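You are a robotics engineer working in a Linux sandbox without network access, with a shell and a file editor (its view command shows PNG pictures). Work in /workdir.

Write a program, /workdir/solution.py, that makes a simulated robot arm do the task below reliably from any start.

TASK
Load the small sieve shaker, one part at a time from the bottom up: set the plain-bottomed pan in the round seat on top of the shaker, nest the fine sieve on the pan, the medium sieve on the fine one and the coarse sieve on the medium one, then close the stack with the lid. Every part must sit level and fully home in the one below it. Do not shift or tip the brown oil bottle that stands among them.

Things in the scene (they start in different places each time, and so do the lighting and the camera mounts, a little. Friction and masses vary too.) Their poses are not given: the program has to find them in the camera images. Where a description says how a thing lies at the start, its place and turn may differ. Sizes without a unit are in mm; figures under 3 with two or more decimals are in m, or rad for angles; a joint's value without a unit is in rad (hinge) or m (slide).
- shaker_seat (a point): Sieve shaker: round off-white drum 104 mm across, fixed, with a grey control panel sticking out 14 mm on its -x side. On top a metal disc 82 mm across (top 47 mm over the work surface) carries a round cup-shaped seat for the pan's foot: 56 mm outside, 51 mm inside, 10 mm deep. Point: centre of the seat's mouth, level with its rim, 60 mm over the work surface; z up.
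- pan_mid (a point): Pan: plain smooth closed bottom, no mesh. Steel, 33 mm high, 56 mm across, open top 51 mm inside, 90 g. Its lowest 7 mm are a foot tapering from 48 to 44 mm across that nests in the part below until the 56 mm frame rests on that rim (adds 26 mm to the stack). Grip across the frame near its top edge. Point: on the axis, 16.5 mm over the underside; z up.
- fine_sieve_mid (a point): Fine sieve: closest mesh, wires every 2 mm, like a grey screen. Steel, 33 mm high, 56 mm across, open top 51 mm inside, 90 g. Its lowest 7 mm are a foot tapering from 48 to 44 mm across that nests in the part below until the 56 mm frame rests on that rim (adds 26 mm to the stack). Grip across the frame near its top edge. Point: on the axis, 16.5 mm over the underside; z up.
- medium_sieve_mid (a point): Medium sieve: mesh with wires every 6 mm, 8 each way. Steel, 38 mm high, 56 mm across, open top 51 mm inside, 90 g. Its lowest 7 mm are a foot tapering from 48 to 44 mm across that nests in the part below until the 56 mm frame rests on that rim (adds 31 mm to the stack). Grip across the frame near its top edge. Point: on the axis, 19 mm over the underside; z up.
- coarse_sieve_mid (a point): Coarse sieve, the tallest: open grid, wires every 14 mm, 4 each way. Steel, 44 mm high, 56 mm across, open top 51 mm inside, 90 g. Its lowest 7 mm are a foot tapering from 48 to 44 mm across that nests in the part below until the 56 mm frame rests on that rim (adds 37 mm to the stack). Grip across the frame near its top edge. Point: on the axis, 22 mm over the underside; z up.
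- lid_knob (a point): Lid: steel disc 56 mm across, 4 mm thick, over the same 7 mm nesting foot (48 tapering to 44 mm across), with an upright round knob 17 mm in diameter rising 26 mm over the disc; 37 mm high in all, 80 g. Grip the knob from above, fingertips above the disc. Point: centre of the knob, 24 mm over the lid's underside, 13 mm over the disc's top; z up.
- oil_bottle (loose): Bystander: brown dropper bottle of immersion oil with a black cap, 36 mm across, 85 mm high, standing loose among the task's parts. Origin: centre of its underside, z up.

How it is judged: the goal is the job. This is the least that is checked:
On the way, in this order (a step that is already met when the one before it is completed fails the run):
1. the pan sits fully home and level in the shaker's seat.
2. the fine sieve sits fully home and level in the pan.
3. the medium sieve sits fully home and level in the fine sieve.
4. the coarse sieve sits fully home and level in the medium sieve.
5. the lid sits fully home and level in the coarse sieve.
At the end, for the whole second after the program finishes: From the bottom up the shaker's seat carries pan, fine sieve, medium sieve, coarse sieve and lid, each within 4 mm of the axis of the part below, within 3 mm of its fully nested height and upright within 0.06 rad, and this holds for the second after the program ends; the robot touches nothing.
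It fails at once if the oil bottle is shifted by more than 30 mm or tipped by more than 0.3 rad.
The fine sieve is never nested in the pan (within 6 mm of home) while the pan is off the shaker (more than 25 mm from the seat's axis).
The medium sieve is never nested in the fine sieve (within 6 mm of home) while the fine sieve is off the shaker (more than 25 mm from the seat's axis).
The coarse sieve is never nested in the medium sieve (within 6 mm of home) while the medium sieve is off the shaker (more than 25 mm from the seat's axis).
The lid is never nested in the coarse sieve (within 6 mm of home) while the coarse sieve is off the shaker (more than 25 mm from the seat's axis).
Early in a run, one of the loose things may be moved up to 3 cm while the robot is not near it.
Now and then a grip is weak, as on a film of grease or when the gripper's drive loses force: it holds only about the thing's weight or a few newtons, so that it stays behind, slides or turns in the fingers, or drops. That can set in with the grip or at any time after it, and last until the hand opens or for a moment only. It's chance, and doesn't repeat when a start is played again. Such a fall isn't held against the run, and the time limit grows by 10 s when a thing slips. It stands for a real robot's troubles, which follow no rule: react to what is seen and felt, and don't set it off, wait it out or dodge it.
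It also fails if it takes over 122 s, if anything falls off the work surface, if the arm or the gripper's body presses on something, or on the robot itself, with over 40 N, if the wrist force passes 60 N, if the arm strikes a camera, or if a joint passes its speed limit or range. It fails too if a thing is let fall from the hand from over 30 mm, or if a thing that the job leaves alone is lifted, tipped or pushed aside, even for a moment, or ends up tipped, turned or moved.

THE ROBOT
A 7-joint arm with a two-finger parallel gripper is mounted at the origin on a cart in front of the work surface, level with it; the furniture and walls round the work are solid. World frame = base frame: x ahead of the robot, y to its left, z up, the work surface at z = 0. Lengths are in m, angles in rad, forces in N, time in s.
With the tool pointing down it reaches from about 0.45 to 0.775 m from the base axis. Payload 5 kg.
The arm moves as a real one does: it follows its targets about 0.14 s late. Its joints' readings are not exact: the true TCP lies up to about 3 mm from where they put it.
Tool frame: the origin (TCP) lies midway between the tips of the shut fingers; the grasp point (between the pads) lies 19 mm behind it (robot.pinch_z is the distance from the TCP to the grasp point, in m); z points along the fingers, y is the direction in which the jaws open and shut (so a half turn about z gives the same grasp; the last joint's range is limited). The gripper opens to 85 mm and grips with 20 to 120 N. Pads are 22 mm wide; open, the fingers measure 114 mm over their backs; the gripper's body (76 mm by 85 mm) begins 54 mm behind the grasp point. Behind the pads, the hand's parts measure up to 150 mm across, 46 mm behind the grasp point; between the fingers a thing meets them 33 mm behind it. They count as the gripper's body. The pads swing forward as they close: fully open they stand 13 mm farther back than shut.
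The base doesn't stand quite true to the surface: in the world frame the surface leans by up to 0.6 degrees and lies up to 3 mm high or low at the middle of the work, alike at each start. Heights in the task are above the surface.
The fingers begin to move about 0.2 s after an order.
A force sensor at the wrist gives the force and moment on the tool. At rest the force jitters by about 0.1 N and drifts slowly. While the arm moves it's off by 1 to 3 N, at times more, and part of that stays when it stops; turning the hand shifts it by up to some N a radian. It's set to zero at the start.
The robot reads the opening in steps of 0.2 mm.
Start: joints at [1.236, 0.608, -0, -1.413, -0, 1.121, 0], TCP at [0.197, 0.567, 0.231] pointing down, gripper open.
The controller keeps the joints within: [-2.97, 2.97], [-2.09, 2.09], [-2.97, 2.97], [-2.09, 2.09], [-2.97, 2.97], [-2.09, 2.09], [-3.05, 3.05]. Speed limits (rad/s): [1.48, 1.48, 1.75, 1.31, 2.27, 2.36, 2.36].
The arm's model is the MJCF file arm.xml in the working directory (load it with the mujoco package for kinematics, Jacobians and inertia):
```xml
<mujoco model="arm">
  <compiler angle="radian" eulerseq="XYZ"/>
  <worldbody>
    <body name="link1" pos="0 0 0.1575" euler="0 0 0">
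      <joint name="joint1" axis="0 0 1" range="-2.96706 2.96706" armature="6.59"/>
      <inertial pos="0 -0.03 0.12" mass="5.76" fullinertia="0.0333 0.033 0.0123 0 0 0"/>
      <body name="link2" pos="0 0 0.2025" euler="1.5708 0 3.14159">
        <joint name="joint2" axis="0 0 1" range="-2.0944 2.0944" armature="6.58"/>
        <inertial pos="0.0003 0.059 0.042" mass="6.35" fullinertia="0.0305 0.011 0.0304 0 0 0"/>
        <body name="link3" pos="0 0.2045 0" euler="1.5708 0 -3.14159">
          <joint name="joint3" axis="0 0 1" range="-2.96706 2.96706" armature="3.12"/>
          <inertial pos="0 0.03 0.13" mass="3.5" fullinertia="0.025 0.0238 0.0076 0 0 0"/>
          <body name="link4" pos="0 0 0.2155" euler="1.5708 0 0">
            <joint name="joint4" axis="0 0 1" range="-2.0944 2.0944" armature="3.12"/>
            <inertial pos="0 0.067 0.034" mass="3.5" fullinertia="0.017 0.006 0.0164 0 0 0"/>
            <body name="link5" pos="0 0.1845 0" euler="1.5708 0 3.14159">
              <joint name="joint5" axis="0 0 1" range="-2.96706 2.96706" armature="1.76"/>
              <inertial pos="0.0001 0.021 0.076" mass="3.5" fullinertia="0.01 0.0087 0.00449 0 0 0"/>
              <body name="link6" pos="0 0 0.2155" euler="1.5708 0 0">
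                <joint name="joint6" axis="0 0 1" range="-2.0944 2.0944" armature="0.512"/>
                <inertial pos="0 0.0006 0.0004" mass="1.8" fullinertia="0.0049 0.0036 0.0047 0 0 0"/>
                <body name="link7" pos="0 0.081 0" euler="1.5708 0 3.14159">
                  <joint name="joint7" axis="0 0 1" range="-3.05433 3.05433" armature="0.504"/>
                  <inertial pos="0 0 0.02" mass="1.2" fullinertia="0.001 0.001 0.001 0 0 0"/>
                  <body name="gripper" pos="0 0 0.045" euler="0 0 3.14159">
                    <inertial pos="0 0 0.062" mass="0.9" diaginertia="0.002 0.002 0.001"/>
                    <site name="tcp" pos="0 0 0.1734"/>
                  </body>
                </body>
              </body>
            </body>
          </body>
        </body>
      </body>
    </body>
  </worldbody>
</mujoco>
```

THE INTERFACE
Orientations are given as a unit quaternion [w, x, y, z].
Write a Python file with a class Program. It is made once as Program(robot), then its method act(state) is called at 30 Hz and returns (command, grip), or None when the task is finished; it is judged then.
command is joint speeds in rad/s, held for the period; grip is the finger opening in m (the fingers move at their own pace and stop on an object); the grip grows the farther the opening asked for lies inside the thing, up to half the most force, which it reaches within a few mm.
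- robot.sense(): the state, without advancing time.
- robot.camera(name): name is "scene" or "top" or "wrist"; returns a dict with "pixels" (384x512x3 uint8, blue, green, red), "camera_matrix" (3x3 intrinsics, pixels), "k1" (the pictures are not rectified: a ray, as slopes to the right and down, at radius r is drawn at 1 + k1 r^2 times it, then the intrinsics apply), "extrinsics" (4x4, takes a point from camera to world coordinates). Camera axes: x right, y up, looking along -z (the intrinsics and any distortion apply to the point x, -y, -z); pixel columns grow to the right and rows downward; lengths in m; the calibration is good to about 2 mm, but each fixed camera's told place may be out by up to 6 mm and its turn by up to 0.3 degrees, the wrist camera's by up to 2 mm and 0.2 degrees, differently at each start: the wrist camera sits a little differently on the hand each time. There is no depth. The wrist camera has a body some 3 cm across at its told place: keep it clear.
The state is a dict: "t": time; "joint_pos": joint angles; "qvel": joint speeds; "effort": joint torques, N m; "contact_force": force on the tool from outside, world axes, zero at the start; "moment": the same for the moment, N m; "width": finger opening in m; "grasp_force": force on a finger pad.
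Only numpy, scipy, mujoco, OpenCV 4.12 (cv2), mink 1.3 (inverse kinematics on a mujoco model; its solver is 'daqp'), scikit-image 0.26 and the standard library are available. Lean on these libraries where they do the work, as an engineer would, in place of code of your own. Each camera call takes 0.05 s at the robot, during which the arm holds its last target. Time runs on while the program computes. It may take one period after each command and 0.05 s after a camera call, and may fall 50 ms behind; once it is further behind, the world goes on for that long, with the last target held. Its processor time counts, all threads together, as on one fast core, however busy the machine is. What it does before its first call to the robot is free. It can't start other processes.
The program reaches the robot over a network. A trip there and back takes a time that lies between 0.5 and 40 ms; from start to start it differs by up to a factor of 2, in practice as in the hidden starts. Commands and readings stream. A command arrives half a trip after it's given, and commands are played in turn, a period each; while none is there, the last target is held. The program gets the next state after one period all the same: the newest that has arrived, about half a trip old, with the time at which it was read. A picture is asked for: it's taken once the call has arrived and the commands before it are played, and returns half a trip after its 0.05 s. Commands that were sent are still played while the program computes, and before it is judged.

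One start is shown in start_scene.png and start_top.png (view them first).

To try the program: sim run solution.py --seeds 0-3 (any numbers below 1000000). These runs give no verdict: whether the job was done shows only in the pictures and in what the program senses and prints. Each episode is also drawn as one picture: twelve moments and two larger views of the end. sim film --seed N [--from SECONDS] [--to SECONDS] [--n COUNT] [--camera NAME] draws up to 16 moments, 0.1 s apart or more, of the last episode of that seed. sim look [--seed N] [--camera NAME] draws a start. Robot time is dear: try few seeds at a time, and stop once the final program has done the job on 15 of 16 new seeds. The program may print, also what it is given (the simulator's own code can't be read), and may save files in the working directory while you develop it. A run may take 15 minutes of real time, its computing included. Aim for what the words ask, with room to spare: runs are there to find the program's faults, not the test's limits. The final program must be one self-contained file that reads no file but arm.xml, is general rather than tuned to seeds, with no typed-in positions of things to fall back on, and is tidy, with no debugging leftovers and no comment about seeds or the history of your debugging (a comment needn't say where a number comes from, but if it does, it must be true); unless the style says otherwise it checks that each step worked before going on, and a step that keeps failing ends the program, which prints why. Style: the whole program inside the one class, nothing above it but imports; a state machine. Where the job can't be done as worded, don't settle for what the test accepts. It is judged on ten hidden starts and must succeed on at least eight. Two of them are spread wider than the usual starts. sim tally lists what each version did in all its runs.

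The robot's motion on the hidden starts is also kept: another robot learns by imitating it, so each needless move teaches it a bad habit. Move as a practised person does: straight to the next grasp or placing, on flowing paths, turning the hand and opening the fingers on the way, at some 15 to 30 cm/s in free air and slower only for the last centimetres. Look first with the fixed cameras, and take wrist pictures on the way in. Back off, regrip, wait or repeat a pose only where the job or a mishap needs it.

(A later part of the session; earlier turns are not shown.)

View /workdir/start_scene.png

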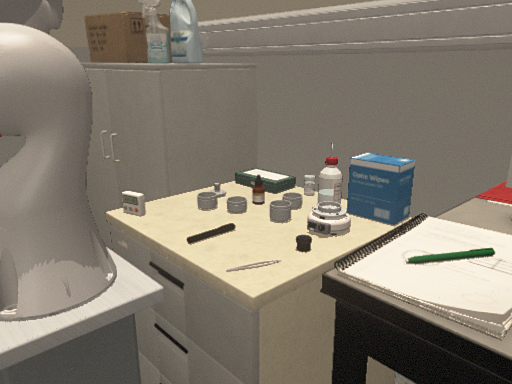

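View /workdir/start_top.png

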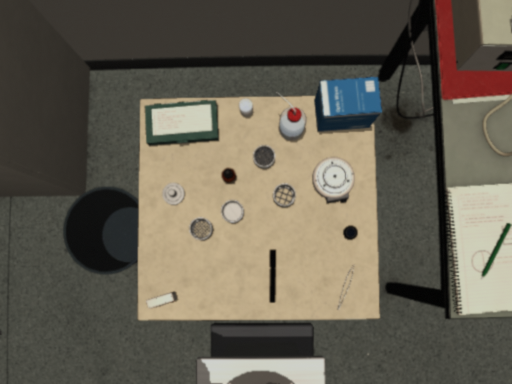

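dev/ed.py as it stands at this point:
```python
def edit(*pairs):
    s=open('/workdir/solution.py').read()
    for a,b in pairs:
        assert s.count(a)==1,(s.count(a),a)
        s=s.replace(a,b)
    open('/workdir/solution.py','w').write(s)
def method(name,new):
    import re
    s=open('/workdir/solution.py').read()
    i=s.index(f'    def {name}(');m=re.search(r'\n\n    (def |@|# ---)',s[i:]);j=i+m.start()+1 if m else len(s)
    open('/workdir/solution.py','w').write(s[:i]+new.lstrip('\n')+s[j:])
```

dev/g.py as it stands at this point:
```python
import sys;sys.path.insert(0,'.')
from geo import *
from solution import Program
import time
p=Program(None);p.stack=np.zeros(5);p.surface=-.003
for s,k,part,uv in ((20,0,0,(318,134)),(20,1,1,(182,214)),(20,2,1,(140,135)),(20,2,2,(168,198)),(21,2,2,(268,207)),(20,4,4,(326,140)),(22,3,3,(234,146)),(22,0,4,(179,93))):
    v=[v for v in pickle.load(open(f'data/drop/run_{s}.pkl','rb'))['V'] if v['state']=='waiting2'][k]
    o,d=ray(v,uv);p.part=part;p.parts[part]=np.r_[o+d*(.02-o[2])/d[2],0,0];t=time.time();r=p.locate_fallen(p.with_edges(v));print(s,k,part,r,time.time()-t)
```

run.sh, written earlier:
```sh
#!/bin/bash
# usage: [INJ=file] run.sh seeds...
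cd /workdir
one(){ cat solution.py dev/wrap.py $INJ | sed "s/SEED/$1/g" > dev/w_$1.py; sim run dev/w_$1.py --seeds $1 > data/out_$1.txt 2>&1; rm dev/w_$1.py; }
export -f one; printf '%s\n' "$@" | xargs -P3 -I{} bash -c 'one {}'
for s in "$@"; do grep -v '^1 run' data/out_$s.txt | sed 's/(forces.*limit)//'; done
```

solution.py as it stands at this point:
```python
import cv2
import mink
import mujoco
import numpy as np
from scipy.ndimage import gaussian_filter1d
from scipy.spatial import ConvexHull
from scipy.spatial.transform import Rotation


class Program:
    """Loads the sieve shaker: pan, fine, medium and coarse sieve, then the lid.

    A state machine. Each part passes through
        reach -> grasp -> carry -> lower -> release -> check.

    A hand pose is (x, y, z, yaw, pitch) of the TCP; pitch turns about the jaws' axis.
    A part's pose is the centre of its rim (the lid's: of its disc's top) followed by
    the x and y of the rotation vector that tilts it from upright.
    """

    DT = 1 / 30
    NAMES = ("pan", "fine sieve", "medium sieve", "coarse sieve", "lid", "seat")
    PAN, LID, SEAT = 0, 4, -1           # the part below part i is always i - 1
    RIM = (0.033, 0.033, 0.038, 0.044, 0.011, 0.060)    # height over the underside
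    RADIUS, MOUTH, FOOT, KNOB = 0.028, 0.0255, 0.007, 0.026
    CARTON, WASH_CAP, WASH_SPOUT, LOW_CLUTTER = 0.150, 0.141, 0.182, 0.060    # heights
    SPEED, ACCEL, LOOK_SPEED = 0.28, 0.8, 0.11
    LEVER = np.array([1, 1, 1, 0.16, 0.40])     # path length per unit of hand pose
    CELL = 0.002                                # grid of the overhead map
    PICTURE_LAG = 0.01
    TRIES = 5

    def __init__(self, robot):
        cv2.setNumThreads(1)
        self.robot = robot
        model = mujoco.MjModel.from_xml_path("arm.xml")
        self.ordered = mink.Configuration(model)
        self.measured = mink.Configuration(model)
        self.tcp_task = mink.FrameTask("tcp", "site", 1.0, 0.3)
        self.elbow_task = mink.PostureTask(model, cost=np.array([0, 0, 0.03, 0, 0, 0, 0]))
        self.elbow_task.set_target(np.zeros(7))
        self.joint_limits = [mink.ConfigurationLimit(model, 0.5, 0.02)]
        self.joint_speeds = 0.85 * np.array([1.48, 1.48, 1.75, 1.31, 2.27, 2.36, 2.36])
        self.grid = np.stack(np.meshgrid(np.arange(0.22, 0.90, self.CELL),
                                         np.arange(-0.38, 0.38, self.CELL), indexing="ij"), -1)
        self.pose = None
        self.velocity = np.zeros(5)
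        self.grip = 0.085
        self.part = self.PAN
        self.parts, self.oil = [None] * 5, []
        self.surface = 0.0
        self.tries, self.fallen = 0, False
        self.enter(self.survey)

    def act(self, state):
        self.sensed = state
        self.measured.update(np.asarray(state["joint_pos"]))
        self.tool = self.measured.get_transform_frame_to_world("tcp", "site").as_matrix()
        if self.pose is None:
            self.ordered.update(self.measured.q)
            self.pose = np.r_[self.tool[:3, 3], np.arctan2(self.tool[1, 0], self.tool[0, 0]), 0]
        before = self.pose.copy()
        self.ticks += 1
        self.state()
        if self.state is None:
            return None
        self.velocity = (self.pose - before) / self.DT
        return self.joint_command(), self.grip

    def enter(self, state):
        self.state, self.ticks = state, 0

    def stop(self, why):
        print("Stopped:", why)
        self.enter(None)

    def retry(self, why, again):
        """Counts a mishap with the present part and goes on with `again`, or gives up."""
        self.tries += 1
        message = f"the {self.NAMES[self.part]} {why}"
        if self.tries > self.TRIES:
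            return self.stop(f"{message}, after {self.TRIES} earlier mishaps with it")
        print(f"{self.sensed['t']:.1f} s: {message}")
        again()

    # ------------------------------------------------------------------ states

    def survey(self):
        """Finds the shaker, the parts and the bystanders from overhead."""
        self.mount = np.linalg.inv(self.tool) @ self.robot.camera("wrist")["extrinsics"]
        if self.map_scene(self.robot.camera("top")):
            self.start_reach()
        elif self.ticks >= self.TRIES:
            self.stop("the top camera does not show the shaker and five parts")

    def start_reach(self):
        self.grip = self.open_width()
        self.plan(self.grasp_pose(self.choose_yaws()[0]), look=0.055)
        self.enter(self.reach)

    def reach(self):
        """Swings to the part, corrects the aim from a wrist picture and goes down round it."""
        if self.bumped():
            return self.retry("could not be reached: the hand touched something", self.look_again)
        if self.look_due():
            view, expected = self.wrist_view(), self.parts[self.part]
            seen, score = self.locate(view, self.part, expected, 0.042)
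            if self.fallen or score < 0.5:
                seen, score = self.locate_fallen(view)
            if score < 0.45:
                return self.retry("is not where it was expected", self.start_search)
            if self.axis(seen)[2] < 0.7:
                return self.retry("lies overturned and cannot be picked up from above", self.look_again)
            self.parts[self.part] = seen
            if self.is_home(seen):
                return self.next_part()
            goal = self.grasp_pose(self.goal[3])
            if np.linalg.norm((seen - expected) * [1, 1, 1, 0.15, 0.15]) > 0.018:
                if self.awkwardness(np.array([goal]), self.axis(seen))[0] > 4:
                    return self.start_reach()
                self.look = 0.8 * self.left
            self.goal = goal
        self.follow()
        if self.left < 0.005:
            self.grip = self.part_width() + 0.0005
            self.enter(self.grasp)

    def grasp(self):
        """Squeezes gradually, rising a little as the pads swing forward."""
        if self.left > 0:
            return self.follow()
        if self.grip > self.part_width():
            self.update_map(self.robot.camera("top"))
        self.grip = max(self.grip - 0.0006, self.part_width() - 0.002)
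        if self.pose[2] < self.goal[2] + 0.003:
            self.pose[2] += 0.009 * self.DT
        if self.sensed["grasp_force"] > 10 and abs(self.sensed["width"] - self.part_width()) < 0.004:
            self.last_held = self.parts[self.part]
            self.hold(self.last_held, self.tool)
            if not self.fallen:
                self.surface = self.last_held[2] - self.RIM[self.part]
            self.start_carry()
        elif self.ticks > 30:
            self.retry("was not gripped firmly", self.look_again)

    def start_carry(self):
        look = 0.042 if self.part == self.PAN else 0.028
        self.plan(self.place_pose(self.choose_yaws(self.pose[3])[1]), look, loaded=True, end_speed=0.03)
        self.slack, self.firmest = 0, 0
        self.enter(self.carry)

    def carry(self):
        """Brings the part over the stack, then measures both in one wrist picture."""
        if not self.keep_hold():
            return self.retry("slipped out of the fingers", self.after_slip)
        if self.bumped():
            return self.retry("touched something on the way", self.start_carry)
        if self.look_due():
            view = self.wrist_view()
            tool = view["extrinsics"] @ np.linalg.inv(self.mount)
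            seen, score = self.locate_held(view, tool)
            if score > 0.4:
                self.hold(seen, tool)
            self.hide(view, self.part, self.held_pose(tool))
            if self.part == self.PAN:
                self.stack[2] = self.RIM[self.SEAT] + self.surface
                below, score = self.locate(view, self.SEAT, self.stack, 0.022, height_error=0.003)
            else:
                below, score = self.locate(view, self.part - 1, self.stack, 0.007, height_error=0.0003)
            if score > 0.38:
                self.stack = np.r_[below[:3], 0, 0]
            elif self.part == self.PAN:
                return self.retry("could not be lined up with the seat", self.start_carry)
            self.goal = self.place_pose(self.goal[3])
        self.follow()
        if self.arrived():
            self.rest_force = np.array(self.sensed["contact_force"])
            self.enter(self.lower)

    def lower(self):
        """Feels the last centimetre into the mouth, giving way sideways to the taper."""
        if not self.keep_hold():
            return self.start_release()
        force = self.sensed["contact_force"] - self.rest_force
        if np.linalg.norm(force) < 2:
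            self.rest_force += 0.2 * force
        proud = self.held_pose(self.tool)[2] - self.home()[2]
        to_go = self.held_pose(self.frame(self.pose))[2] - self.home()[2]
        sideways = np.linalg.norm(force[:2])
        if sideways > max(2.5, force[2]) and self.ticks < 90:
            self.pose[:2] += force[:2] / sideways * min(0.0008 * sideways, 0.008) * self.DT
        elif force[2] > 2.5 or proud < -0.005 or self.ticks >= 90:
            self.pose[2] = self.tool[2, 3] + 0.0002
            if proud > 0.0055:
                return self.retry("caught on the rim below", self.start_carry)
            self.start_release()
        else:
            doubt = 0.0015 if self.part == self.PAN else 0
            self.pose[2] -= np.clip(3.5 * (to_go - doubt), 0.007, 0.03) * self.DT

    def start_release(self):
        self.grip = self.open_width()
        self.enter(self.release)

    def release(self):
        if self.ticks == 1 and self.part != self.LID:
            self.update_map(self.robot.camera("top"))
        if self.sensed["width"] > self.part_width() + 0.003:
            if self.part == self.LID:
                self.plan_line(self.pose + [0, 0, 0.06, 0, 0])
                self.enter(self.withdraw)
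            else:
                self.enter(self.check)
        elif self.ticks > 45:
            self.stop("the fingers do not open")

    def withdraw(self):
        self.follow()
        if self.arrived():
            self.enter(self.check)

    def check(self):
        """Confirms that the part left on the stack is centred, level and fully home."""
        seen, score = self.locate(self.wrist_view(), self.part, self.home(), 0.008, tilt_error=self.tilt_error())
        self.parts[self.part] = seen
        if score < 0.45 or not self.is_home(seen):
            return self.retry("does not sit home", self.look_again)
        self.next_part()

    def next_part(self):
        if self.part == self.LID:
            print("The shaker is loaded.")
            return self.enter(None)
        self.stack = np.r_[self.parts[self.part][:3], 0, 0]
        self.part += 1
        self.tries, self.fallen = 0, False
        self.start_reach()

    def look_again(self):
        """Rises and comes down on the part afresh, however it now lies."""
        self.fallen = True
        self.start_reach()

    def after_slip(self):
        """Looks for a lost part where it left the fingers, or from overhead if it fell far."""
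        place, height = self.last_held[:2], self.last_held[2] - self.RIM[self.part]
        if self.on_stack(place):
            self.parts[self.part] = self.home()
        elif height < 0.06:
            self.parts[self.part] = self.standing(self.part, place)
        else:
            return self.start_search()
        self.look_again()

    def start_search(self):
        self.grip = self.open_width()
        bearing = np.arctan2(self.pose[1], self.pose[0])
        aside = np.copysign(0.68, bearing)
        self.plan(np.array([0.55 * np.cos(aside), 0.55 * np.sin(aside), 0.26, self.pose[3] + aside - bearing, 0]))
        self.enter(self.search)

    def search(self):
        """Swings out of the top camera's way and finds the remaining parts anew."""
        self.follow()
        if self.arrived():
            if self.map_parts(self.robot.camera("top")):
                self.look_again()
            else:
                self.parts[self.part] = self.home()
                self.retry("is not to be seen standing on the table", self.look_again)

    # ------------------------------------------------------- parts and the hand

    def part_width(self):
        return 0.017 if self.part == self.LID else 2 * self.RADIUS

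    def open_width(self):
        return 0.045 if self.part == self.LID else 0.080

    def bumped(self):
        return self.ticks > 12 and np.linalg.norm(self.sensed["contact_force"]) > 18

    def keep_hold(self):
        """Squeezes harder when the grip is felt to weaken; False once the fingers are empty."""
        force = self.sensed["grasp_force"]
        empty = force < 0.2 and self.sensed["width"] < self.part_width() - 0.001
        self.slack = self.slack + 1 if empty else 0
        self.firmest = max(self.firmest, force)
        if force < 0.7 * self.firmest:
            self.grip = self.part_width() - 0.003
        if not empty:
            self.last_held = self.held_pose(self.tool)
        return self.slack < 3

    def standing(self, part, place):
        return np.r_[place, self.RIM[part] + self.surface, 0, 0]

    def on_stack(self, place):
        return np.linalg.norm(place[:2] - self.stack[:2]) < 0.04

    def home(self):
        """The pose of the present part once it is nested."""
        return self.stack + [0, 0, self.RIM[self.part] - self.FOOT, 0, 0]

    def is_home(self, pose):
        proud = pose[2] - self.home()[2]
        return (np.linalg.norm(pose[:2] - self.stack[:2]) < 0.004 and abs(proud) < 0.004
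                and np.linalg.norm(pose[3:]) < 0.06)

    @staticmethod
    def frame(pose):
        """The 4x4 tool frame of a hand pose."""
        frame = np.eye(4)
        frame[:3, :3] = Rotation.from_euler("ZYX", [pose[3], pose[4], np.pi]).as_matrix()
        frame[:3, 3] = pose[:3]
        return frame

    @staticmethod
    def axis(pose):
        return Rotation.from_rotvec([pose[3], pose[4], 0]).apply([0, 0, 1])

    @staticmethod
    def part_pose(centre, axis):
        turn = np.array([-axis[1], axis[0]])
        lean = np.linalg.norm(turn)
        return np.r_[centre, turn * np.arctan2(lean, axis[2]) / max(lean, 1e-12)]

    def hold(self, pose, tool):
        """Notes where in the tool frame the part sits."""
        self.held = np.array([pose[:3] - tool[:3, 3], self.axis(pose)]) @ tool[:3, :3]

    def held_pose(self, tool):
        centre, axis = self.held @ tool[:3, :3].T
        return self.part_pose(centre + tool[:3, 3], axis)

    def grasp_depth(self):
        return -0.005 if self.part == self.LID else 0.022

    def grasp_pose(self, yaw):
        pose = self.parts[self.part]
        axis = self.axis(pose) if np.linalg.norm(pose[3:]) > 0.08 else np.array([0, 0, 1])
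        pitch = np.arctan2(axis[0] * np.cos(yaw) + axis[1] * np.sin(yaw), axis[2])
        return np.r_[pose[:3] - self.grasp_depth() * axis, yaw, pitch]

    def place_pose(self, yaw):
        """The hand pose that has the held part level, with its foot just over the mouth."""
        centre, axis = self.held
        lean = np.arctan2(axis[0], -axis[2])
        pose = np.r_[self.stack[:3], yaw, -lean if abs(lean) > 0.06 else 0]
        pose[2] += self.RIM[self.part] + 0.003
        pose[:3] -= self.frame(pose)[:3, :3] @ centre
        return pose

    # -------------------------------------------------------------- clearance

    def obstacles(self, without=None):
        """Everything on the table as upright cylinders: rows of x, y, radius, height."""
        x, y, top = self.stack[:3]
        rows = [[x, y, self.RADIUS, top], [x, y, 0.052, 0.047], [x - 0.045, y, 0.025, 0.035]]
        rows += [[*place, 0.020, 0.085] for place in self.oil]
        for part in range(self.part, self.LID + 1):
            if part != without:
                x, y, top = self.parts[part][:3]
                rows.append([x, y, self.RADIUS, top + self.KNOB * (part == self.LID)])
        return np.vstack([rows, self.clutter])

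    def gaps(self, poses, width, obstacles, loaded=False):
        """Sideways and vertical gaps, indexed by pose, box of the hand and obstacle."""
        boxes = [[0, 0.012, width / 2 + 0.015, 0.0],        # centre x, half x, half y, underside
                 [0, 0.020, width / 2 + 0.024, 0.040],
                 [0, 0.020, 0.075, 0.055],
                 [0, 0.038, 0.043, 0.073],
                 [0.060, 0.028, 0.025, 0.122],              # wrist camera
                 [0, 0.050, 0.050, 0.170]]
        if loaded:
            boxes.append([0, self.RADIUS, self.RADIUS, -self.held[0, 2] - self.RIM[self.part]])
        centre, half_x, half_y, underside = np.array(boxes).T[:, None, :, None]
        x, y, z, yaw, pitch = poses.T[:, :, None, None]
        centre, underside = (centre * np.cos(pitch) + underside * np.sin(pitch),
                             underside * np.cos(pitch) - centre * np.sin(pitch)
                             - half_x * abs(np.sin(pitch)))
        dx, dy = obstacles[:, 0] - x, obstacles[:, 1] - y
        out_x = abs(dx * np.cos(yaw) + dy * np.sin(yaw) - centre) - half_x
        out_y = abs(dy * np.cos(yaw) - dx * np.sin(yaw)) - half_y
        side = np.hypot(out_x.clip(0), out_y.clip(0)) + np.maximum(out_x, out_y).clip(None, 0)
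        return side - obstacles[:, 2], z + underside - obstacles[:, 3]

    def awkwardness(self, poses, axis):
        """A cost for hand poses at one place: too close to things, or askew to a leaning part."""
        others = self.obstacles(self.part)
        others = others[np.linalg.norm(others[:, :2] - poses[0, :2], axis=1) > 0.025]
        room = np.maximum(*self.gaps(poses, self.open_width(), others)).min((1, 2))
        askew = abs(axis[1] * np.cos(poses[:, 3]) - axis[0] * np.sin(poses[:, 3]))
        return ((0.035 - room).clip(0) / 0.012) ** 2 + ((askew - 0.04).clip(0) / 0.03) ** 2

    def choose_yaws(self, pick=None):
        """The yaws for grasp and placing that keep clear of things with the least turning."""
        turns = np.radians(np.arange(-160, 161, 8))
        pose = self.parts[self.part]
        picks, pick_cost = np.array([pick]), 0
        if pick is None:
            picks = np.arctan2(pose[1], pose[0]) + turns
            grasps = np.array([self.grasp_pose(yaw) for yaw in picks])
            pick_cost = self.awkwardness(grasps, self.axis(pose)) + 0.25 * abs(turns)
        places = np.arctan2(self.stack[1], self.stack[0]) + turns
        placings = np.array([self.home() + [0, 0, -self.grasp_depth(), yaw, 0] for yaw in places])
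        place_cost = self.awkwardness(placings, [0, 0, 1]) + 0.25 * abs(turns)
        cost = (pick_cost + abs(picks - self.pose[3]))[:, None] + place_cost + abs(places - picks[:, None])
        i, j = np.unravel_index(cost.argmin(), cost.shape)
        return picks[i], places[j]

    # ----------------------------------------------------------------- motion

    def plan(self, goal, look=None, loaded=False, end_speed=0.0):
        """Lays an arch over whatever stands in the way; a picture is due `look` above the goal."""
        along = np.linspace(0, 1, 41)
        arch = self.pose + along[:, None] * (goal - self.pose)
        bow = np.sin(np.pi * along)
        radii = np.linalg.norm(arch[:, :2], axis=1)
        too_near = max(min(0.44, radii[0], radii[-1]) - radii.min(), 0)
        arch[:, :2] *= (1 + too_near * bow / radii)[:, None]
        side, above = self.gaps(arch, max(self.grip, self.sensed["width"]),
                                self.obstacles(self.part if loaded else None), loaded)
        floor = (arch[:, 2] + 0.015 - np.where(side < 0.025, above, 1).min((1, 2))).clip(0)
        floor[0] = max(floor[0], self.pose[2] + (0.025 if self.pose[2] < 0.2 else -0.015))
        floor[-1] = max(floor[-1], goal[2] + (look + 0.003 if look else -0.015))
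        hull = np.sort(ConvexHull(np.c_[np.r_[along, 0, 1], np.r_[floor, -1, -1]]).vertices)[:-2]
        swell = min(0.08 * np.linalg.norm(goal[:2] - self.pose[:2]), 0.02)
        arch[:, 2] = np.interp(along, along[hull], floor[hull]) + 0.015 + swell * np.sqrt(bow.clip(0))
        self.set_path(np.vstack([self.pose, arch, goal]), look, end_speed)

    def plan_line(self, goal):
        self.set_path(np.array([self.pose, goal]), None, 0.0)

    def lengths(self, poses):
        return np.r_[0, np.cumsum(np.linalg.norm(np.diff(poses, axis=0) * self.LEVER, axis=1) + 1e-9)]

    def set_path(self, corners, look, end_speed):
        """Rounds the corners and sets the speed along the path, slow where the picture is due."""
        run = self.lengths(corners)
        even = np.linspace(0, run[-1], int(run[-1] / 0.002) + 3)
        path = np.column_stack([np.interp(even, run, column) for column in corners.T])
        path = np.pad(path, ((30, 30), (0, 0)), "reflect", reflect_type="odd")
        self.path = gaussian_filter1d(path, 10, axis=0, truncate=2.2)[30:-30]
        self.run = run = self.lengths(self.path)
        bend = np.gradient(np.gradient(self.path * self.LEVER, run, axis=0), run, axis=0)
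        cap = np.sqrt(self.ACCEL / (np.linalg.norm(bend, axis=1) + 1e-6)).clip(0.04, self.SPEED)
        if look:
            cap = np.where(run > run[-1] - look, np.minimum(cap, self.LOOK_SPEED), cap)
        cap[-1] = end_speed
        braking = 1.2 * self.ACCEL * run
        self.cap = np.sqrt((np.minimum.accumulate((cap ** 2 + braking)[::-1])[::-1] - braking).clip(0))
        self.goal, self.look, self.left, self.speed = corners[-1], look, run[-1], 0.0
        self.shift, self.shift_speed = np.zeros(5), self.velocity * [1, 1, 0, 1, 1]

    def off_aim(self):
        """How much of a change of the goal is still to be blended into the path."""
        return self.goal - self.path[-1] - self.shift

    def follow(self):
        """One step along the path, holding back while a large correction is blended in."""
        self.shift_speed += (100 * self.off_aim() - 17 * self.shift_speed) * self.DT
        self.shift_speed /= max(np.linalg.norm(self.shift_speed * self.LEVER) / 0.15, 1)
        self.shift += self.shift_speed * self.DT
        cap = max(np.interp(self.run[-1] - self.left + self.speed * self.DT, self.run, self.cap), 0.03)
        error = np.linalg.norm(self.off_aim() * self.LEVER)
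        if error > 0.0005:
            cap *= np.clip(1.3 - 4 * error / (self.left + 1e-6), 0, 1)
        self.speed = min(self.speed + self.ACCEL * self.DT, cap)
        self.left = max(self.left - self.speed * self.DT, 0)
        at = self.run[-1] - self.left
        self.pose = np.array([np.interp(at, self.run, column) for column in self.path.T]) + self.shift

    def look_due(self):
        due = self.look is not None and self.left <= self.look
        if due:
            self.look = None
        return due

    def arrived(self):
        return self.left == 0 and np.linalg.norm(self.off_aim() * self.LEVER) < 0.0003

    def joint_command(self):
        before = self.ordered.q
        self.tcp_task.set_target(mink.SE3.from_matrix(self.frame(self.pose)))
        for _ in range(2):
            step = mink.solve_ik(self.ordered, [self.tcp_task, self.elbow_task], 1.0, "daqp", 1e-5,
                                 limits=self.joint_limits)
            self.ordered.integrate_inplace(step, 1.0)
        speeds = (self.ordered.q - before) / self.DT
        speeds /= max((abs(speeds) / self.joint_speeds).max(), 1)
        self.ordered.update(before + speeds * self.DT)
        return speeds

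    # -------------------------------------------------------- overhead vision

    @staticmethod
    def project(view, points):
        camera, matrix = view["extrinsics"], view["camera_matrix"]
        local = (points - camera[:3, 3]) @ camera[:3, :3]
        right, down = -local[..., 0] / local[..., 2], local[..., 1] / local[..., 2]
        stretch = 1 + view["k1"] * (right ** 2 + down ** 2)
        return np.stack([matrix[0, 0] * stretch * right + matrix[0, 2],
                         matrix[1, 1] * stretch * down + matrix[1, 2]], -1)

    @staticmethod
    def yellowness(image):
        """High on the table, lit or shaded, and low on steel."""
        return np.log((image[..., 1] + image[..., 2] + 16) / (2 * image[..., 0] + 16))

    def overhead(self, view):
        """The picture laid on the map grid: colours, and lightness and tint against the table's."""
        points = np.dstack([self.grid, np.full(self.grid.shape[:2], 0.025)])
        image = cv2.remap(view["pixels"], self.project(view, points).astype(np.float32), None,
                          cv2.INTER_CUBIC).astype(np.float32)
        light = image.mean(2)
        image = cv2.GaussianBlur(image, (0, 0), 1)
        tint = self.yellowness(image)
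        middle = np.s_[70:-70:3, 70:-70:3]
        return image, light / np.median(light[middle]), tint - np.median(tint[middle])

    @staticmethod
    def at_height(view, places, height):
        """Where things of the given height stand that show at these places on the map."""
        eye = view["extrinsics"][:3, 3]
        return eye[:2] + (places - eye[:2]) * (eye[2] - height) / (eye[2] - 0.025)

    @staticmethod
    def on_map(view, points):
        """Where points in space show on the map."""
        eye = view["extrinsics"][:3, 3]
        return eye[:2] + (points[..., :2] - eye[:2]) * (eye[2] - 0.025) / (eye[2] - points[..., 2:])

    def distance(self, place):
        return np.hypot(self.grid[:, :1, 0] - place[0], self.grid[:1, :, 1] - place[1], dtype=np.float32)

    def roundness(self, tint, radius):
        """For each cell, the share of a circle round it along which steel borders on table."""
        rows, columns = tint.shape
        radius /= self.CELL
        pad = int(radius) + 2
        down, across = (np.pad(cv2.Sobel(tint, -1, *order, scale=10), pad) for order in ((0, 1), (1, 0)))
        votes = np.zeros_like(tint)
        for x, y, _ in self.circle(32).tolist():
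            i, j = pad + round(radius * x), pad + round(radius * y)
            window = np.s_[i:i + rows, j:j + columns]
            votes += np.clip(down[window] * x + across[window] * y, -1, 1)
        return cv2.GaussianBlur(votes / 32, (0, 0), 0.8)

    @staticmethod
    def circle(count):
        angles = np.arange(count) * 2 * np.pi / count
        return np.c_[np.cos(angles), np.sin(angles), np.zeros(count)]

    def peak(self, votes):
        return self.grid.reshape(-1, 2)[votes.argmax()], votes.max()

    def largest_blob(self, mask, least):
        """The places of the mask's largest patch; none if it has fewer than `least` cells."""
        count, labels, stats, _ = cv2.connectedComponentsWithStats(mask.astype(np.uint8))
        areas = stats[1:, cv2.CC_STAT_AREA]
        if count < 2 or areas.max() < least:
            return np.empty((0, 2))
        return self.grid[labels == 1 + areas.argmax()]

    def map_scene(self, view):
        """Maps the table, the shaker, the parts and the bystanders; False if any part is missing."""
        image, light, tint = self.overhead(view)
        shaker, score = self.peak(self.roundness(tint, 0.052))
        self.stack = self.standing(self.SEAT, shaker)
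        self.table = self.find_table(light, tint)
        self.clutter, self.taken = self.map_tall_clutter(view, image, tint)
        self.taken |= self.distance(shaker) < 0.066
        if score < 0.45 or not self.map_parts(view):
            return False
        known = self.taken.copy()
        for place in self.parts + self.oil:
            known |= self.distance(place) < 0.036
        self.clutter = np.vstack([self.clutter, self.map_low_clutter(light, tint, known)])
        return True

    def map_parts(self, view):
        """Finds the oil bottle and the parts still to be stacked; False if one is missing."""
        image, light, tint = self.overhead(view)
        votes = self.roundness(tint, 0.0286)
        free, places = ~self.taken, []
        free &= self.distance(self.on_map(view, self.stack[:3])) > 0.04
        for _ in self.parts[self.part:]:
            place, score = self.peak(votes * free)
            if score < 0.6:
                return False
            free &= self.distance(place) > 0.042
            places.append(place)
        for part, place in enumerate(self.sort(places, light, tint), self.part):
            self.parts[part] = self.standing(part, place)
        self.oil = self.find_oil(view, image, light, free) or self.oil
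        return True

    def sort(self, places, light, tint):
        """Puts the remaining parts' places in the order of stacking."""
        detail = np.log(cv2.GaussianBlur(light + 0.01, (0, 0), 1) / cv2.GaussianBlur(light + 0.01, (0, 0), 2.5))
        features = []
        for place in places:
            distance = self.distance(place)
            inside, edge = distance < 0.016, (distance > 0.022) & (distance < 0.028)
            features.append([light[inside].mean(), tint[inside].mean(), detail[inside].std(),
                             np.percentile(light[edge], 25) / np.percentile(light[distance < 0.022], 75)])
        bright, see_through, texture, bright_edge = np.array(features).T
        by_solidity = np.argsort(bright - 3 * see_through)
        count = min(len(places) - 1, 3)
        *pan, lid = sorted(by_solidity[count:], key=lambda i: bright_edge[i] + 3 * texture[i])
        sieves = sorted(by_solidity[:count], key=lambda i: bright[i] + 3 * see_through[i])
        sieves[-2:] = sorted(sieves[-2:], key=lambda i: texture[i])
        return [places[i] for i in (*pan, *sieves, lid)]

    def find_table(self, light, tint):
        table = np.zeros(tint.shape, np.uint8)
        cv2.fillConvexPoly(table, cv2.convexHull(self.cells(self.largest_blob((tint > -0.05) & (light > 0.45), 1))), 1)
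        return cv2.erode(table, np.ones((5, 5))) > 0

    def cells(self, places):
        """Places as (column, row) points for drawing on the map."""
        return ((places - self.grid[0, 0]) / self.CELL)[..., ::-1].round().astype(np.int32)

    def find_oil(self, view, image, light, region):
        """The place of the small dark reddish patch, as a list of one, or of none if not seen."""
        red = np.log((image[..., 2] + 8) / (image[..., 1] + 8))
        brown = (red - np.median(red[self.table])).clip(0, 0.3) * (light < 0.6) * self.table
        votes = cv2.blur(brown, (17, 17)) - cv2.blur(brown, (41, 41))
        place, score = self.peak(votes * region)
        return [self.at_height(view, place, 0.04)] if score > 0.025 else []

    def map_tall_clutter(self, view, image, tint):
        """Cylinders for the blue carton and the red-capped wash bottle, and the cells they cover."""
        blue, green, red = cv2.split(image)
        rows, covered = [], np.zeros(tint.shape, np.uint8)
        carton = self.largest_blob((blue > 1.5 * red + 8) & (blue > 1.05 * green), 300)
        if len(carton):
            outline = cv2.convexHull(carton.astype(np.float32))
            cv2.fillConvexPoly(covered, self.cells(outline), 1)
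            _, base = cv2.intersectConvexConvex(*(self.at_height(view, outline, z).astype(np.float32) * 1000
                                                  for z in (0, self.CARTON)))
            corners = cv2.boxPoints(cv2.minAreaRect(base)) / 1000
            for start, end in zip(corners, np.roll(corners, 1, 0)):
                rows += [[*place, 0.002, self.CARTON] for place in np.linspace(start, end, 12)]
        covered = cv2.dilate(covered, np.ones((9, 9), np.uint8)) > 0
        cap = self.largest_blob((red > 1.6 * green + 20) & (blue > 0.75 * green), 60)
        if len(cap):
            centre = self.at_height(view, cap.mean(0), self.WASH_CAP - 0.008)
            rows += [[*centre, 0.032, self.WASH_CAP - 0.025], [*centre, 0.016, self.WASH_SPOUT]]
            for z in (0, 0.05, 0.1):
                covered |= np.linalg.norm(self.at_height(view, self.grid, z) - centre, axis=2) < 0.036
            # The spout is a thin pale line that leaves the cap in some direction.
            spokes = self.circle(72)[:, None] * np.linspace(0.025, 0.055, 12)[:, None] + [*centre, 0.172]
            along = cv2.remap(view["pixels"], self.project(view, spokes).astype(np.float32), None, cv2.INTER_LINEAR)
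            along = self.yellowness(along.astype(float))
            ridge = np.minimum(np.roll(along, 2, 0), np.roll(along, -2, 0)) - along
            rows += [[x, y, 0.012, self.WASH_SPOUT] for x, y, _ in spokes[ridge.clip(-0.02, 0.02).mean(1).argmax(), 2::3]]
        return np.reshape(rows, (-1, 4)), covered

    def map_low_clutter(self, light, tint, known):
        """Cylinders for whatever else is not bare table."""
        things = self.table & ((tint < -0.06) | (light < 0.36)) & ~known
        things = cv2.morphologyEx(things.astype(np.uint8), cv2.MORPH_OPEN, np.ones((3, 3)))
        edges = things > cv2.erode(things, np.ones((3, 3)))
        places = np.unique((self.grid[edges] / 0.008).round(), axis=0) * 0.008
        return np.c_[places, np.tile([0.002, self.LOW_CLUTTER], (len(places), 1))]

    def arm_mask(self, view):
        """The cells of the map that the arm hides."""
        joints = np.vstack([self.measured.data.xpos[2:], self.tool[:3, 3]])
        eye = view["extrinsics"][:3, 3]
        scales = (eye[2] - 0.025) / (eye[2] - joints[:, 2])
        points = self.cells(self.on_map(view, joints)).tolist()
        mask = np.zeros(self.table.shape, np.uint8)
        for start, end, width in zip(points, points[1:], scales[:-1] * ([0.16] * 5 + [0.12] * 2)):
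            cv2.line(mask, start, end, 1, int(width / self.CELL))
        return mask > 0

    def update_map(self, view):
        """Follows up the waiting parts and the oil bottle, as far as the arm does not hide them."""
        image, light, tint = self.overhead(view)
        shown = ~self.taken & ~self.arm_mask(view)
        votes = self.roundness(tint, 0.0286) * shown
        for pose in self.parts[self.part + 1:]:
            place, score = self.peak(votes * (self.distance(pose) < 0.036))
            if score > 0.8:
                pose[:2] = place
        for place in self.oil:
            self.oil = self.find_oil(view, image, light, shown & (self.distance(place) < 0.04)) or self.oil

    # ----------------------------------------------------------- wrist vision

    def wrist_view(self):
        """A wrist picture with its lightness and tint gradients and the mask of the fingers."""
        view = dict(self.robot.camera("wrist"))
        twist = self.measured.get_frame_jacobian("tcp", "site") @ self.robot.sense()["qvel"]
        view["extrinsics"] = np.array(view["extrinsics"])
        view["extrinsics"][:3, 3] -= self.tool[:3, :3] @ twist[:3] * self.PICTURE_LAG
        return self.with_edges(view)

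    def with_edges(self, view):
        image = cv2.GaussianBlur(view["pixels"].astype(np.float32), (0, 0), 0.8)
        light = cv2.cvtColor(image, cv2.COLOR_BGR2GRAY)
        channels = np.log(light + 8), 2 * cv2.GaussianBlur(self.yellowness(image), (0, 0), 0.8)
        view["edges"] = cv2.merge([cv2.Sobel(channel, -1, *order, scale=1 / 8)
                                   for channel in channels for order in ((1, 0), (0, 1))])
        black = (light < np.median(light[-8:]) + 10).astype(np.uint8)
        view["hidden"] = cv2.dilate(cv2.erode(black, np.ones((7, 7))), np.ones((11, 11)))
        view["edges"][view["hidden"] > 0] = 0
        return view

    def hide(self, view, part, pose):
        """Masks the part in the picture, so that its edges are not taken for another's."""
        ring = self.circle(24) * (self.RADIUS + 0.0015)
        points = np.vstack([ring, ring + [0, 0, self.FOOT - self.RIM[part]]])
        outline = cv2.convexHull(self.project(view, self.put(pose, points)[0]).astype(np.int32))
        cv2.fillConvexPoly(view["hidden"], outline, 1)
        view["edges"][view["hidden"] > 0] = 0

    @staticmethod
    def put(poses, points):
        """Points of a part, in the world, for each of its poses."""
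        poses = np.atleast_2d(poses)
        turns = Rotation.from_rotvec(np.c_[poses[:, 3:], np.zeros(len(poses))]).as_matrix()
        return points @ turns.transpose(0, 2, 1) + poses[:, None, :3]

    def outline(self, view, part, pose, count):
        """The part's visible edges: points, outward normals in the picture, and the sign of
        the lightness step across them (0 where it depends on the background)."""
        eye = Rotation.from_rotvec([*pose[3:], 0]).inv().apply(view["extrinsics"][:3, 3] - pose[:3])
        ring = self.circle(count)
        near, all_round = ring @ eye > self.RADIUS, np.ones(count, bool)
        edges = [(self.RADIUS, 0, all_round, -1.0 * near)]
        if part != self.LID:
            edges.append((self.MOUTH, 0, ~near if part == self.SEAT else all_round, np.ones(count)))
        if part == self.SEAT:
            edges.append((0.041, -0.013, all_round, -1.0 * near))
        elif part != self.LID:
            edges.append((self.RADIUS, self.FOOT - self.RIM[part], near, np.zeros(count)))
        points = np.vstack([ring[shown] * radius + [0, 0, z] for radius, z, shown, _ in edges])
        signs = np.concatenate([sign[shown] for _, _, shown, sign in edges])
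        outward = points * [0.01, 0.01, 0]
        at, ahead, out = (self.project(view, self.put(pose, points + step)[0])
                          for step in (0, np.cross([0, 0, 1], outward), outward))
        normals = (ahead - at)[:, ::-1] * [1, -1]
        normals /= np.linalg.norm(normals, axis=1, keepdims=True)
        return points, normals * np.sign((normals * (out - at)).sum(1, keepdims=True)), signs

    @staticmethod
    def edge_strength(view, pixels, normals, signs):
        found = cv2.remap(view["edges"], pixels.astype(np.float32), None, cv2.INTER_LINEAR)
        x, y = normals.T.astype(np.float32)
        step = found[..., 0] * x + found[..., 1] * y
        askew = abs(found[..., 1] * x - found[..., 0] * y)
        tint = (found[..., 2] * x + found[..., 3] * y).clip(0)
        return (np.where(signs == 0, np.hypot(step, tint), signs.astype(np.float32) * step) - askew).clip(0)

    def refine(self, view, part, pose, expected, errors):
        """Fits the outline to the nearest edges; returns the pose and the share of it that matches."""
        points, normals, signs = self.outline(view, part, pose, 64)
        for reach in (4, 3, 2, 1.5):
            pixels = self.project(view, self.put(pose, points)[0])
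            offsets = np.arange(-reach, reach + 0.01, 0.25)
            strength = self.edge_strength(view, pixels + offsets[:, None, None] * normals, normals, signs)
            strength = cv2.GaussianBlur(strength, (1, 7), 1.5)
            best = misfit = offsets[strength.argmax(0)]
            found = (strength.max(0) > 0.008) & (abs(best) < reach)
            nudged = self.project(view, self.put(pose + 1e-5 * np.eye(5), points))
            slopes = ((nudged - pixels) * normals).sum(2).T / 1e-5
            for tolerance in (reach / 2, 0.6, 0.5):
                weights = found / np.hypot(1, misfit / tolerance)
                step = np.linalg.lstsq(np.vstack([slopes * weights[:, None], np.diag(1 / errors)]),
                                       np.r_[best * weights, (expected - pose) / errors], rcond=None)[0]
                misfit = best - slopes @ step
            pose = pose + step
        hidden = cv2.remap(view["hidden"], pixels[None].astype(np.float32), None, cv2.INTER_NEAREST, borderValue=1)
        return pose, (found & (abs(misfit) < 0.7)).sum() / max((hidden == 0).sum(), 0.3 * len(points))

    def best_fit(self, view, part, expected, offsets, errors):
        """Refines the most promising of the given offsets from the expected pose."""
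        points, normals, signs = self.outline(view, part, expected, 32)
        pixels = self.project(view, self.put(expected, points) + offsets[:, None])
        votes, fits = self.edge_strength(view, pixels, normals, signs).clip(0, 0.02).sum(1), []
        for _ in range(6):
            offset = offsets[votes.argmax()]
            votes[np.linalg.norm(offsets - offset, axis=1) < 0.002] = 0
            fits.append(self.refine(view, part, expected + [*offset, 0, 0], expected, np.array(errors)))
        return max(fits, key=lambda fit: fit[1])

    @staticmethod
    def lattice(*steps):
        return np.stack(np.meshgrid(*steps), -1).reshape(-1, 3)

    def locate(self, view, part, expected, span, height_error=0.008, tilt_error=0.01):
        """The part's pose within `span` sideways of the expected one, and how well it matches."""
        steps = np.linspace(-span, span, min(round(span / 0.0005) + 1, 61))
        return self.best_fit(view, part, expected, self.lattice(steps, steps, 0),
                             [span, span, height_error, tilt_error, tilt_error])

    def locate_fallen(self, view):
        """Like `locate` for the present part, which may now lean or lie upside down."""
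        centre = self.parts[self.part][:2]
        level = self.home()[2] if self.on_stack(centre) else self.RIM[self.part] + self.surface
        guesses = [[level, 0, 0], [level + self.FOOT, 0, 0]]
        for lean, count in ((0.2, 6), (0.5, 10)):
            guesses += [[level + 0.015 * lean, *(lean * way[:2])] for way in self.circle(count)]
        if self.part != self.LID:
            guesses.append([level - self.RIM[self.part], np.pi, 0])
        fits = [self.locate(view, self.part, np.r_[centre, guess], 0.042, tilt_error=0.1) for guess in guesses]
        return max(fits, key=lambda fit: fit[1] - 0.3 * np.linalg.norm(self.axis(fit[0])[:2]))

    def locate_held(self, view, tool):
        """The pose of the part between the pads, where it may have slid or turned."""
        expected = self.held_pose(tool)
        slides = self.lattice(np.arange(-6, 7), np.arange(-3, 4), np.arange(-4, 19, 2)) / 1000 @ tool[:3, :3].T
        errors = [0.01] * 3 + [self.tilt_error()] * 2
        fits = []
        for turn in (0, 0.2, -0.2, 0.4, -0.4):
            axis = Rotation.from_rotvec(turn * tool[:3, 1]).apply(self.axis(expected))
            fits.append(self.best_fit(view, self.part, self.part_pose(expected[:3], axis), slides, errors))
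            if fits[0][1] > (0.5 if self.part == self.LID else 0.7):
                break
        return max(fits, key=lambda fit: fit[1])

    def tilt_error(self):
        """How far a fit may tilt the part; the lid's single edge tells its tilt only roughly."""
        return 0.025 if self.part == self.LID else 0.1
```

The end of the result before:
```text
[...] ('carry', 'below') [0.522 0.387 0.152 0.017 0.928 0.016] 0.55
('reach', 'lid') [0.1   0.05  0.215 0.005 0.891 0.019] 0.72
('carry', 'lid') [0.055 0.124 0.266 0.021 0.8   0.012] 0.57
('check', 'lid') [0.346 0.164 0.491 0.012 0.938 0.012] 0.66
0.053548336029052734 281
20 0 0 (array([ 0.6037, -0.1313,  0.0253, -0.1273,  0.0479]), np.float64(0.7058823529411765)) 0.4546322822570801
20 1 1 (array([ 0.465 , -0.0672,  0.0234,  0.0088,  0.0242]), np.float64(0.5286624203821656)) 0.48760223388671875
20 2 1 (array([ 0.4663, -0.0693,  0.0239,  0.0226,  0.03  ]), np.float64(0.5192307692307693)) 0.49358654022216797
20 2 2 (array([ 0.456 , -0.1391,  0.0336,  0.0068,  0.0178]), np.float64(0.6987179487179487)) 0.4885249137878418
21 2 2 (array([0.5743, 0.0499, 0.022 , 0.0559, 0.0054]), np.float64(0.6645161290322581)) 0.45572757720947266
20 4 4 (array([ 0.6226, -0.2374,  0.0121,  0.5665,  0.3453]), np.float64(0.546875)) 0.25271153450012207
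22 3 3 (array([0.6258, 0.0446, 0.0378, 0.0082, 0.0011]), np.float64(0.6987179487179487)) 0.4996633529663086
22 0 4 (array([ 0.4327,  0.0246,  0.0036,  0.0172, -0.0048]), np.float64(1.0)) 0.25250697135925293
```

```bash
cd /workdir/dev; python - <<'E'
from ed import *
s=open('../solution.py').read()
a=s.index("        edges = [(self.RADIUS, 0, all_round");b=s.index("        outward = points")
edit((s[a:b],'''        outer, inner, either = -1.0 * near, np.ones(count), np.zeros(count)
        rim, shoulder = (self.RADIUS, 0, all_round, outer), self.FOOT - self.RIM[part]
        if part == self.LID:
            edges = [rim]
        elif part == self.SEAT:
            edges = [rim, (self.MOUTH, 0, ~near, inner), (0.041, -0.013, all_round, outer)]
        elif eye[2] > 0:
            edges = [rim, (self.MOUTH, 0, all_round, inner), (self.RADIUS, shoulder, near, either)]
        else:
            edges = [(0.022, -self.RIM[part], all_round, outer), (self.RADIUS, shoulder, all_round, outer),
                     (self.RADIUS, 0, near, either)]
        points = np.vstack([ring[shown] * radius + [0, 0, z] for radius, z, shown, _ in edges])
        signs = np.concatenate([sign[shown] for _, _, shown, sign in edges])
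'''))
E
cd ..; python dev/g.py; time dev/run.sh 30 31 32 33 34 35 36 37 38 39 40 41 | grep -v -E "drawn|printed"
```

```text
20 0 0 (array([ 0.6037, -0.1313,  0.0253, -0.1273,  0.0479]), np.float64(0.7058823529411765)) 0.49152064323425293
20 1 1 (array([ 0.4613, -0.0638, -0.0177,  3.1434,  0.    ]), np.float64(0.6089743589743589)) 0.5847992897033691
20 2 1 (array([ 0.4638, -0.0684, -0.0124,  3.162 ,  0.0124]), np.float64(0.5384615384615384)) 0.5510313510894775
20 2 2 (array([ 0.456 , -0.1391,  0.0336,  0.0068,  0.0178]), np.float64(0.6987179487179487)) 0.5348403453826904
21 2 2 (array([ 0.5742,  0.0497, -0.0148,  3.1271, -0.0008]), np.float64(0.6580645161290323)) 0.5417196750640869
20 4 4 (array([ 0.6226, -0.2374,  0.0121,  0.5665,  0.3453]), np.float64(0.546875)) 0.266376256942749
22 3 3 (array([0.6258, 0.0446, 0.0378, 0.0082, 0.0011]), np.float64(0.6987179487179487)) 0.5233511924743652
22 0 4 (array([ 0.4327,  0.0246,  0.0036,  0.0172, -0.0048]), np.float64(1.0)) 0.2627995014190674
seed 30: ran (38.23 s)
  peaks : {'wrist_N': 15.24, 'joint_speed': 0.75}
    The shaker is loaded.
seed 31: ran (33.99 s)
  peaks : {'wrist_N': 18.99, 'joint_speed': 0.56}
    The shaker is loaded.
seed 32: ran (43.19 s, 0.57 s of it while the program computed)
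  peaks : {'wrist_N': 26.51, 'joint_speed': 0.58}
    8.4 s: the pan caught on the rim below
    10.4 s: the pan does not sit home
    The shaker is loaded.
seed 33: ran (35.39 s, 0.05 s of it while the program computed)
  peaks : {'wrist_N': 21.48, 'joint_speed': 0.63}
    The shaker is loaded.
seed 34: ran (36.05 s, 0.05 s of it while the program computed)
  peaks : {'wrist_N': 21.56, 'joint_speed': 0.68}
    The shaker is loaded.
seed 35: ran (34.43 s, 0.05 s of it while the program computed)
  peaks : {'wrist_N': 31.61, 'joint_speed': 0.69}
    The shaker is loaded.
seed 36: ran (46.23 s, 1.23 s of it while the program computed)
  peaks : {'wrist_N': 25.12, 'joint_speed': 0.64}
    28.0 s: the coarse sieve does not sit home
    34.1 s: the coarse sieve caught on the rim below
    The shaker is loaded.
seed 37: ran (35.16 s, 0.1 s of it while the program computed)
  peaks : {'wrist_N': 38.9, 'joint_speed': 0.64}
    The shaker is loaded.
seed 38: ran (13.45 s)
  peaks : {'wrist_N': 2.65, 'joint_speed': 0.68}
    8.6 s: the pan could not be lined up with the seat
    9.3 s: the pan could not be lined up with the seat
    10.0 s: the pan could not be lined up with the seat
    10.7 s: the pan could not be lined up with the seat
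    11.4 s: the pan could not be lined up with the seat
    Stopped: the pan could not be lined up with the seat, after 5 earlier mishaps with it
seed 39: ran (34.75 s)
  peaks : {'wrist_N': 37.22, 'joint_speed': 0.55}
    27.1 s: the coarse sieve caught on the rim below
    28.4 s: the coarse sieve caught on the rim below
    29.6 s: the coarse sieve caught on the rim below
    30.9 s: the coarse sieve caught on the rim below
    32.1 s: the coarse sieve caught on the rim below
    Stopped: the coarse sieve caught on the rim below, after 5 earlier mishaps with it
seed 40: ran (38.03 s, 0.55 s of it while the program computed)
  peaks : {'wrist_N': 25.54, 'joint_speed': 0.62}
    4.7 s: the pan slipped out of the fingers
    8.6 s: the pan could not be lined up with the seat
    The shaker is loaded.
seed 41: ran (33.7 s)
  peaks : {'wrist_N': 26.05, 'joint_speed': 0.75}
    26.1 s: the coarse sieve caught on the rim below
    27.4 s: the coarse sieve caught on the rim below
    28.6 s: the coarse sieve caught on the rim below
    29.9 s: the coarse sieve caught on the rim below
    31.1 s: the coarse sieve caught on the rim below
    Stopped: the coarse sieve caught on the rim below, after 5 earlier mishaps with it

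real	6m2.734s
user	0m0.431s
sys	0m0.112s
```

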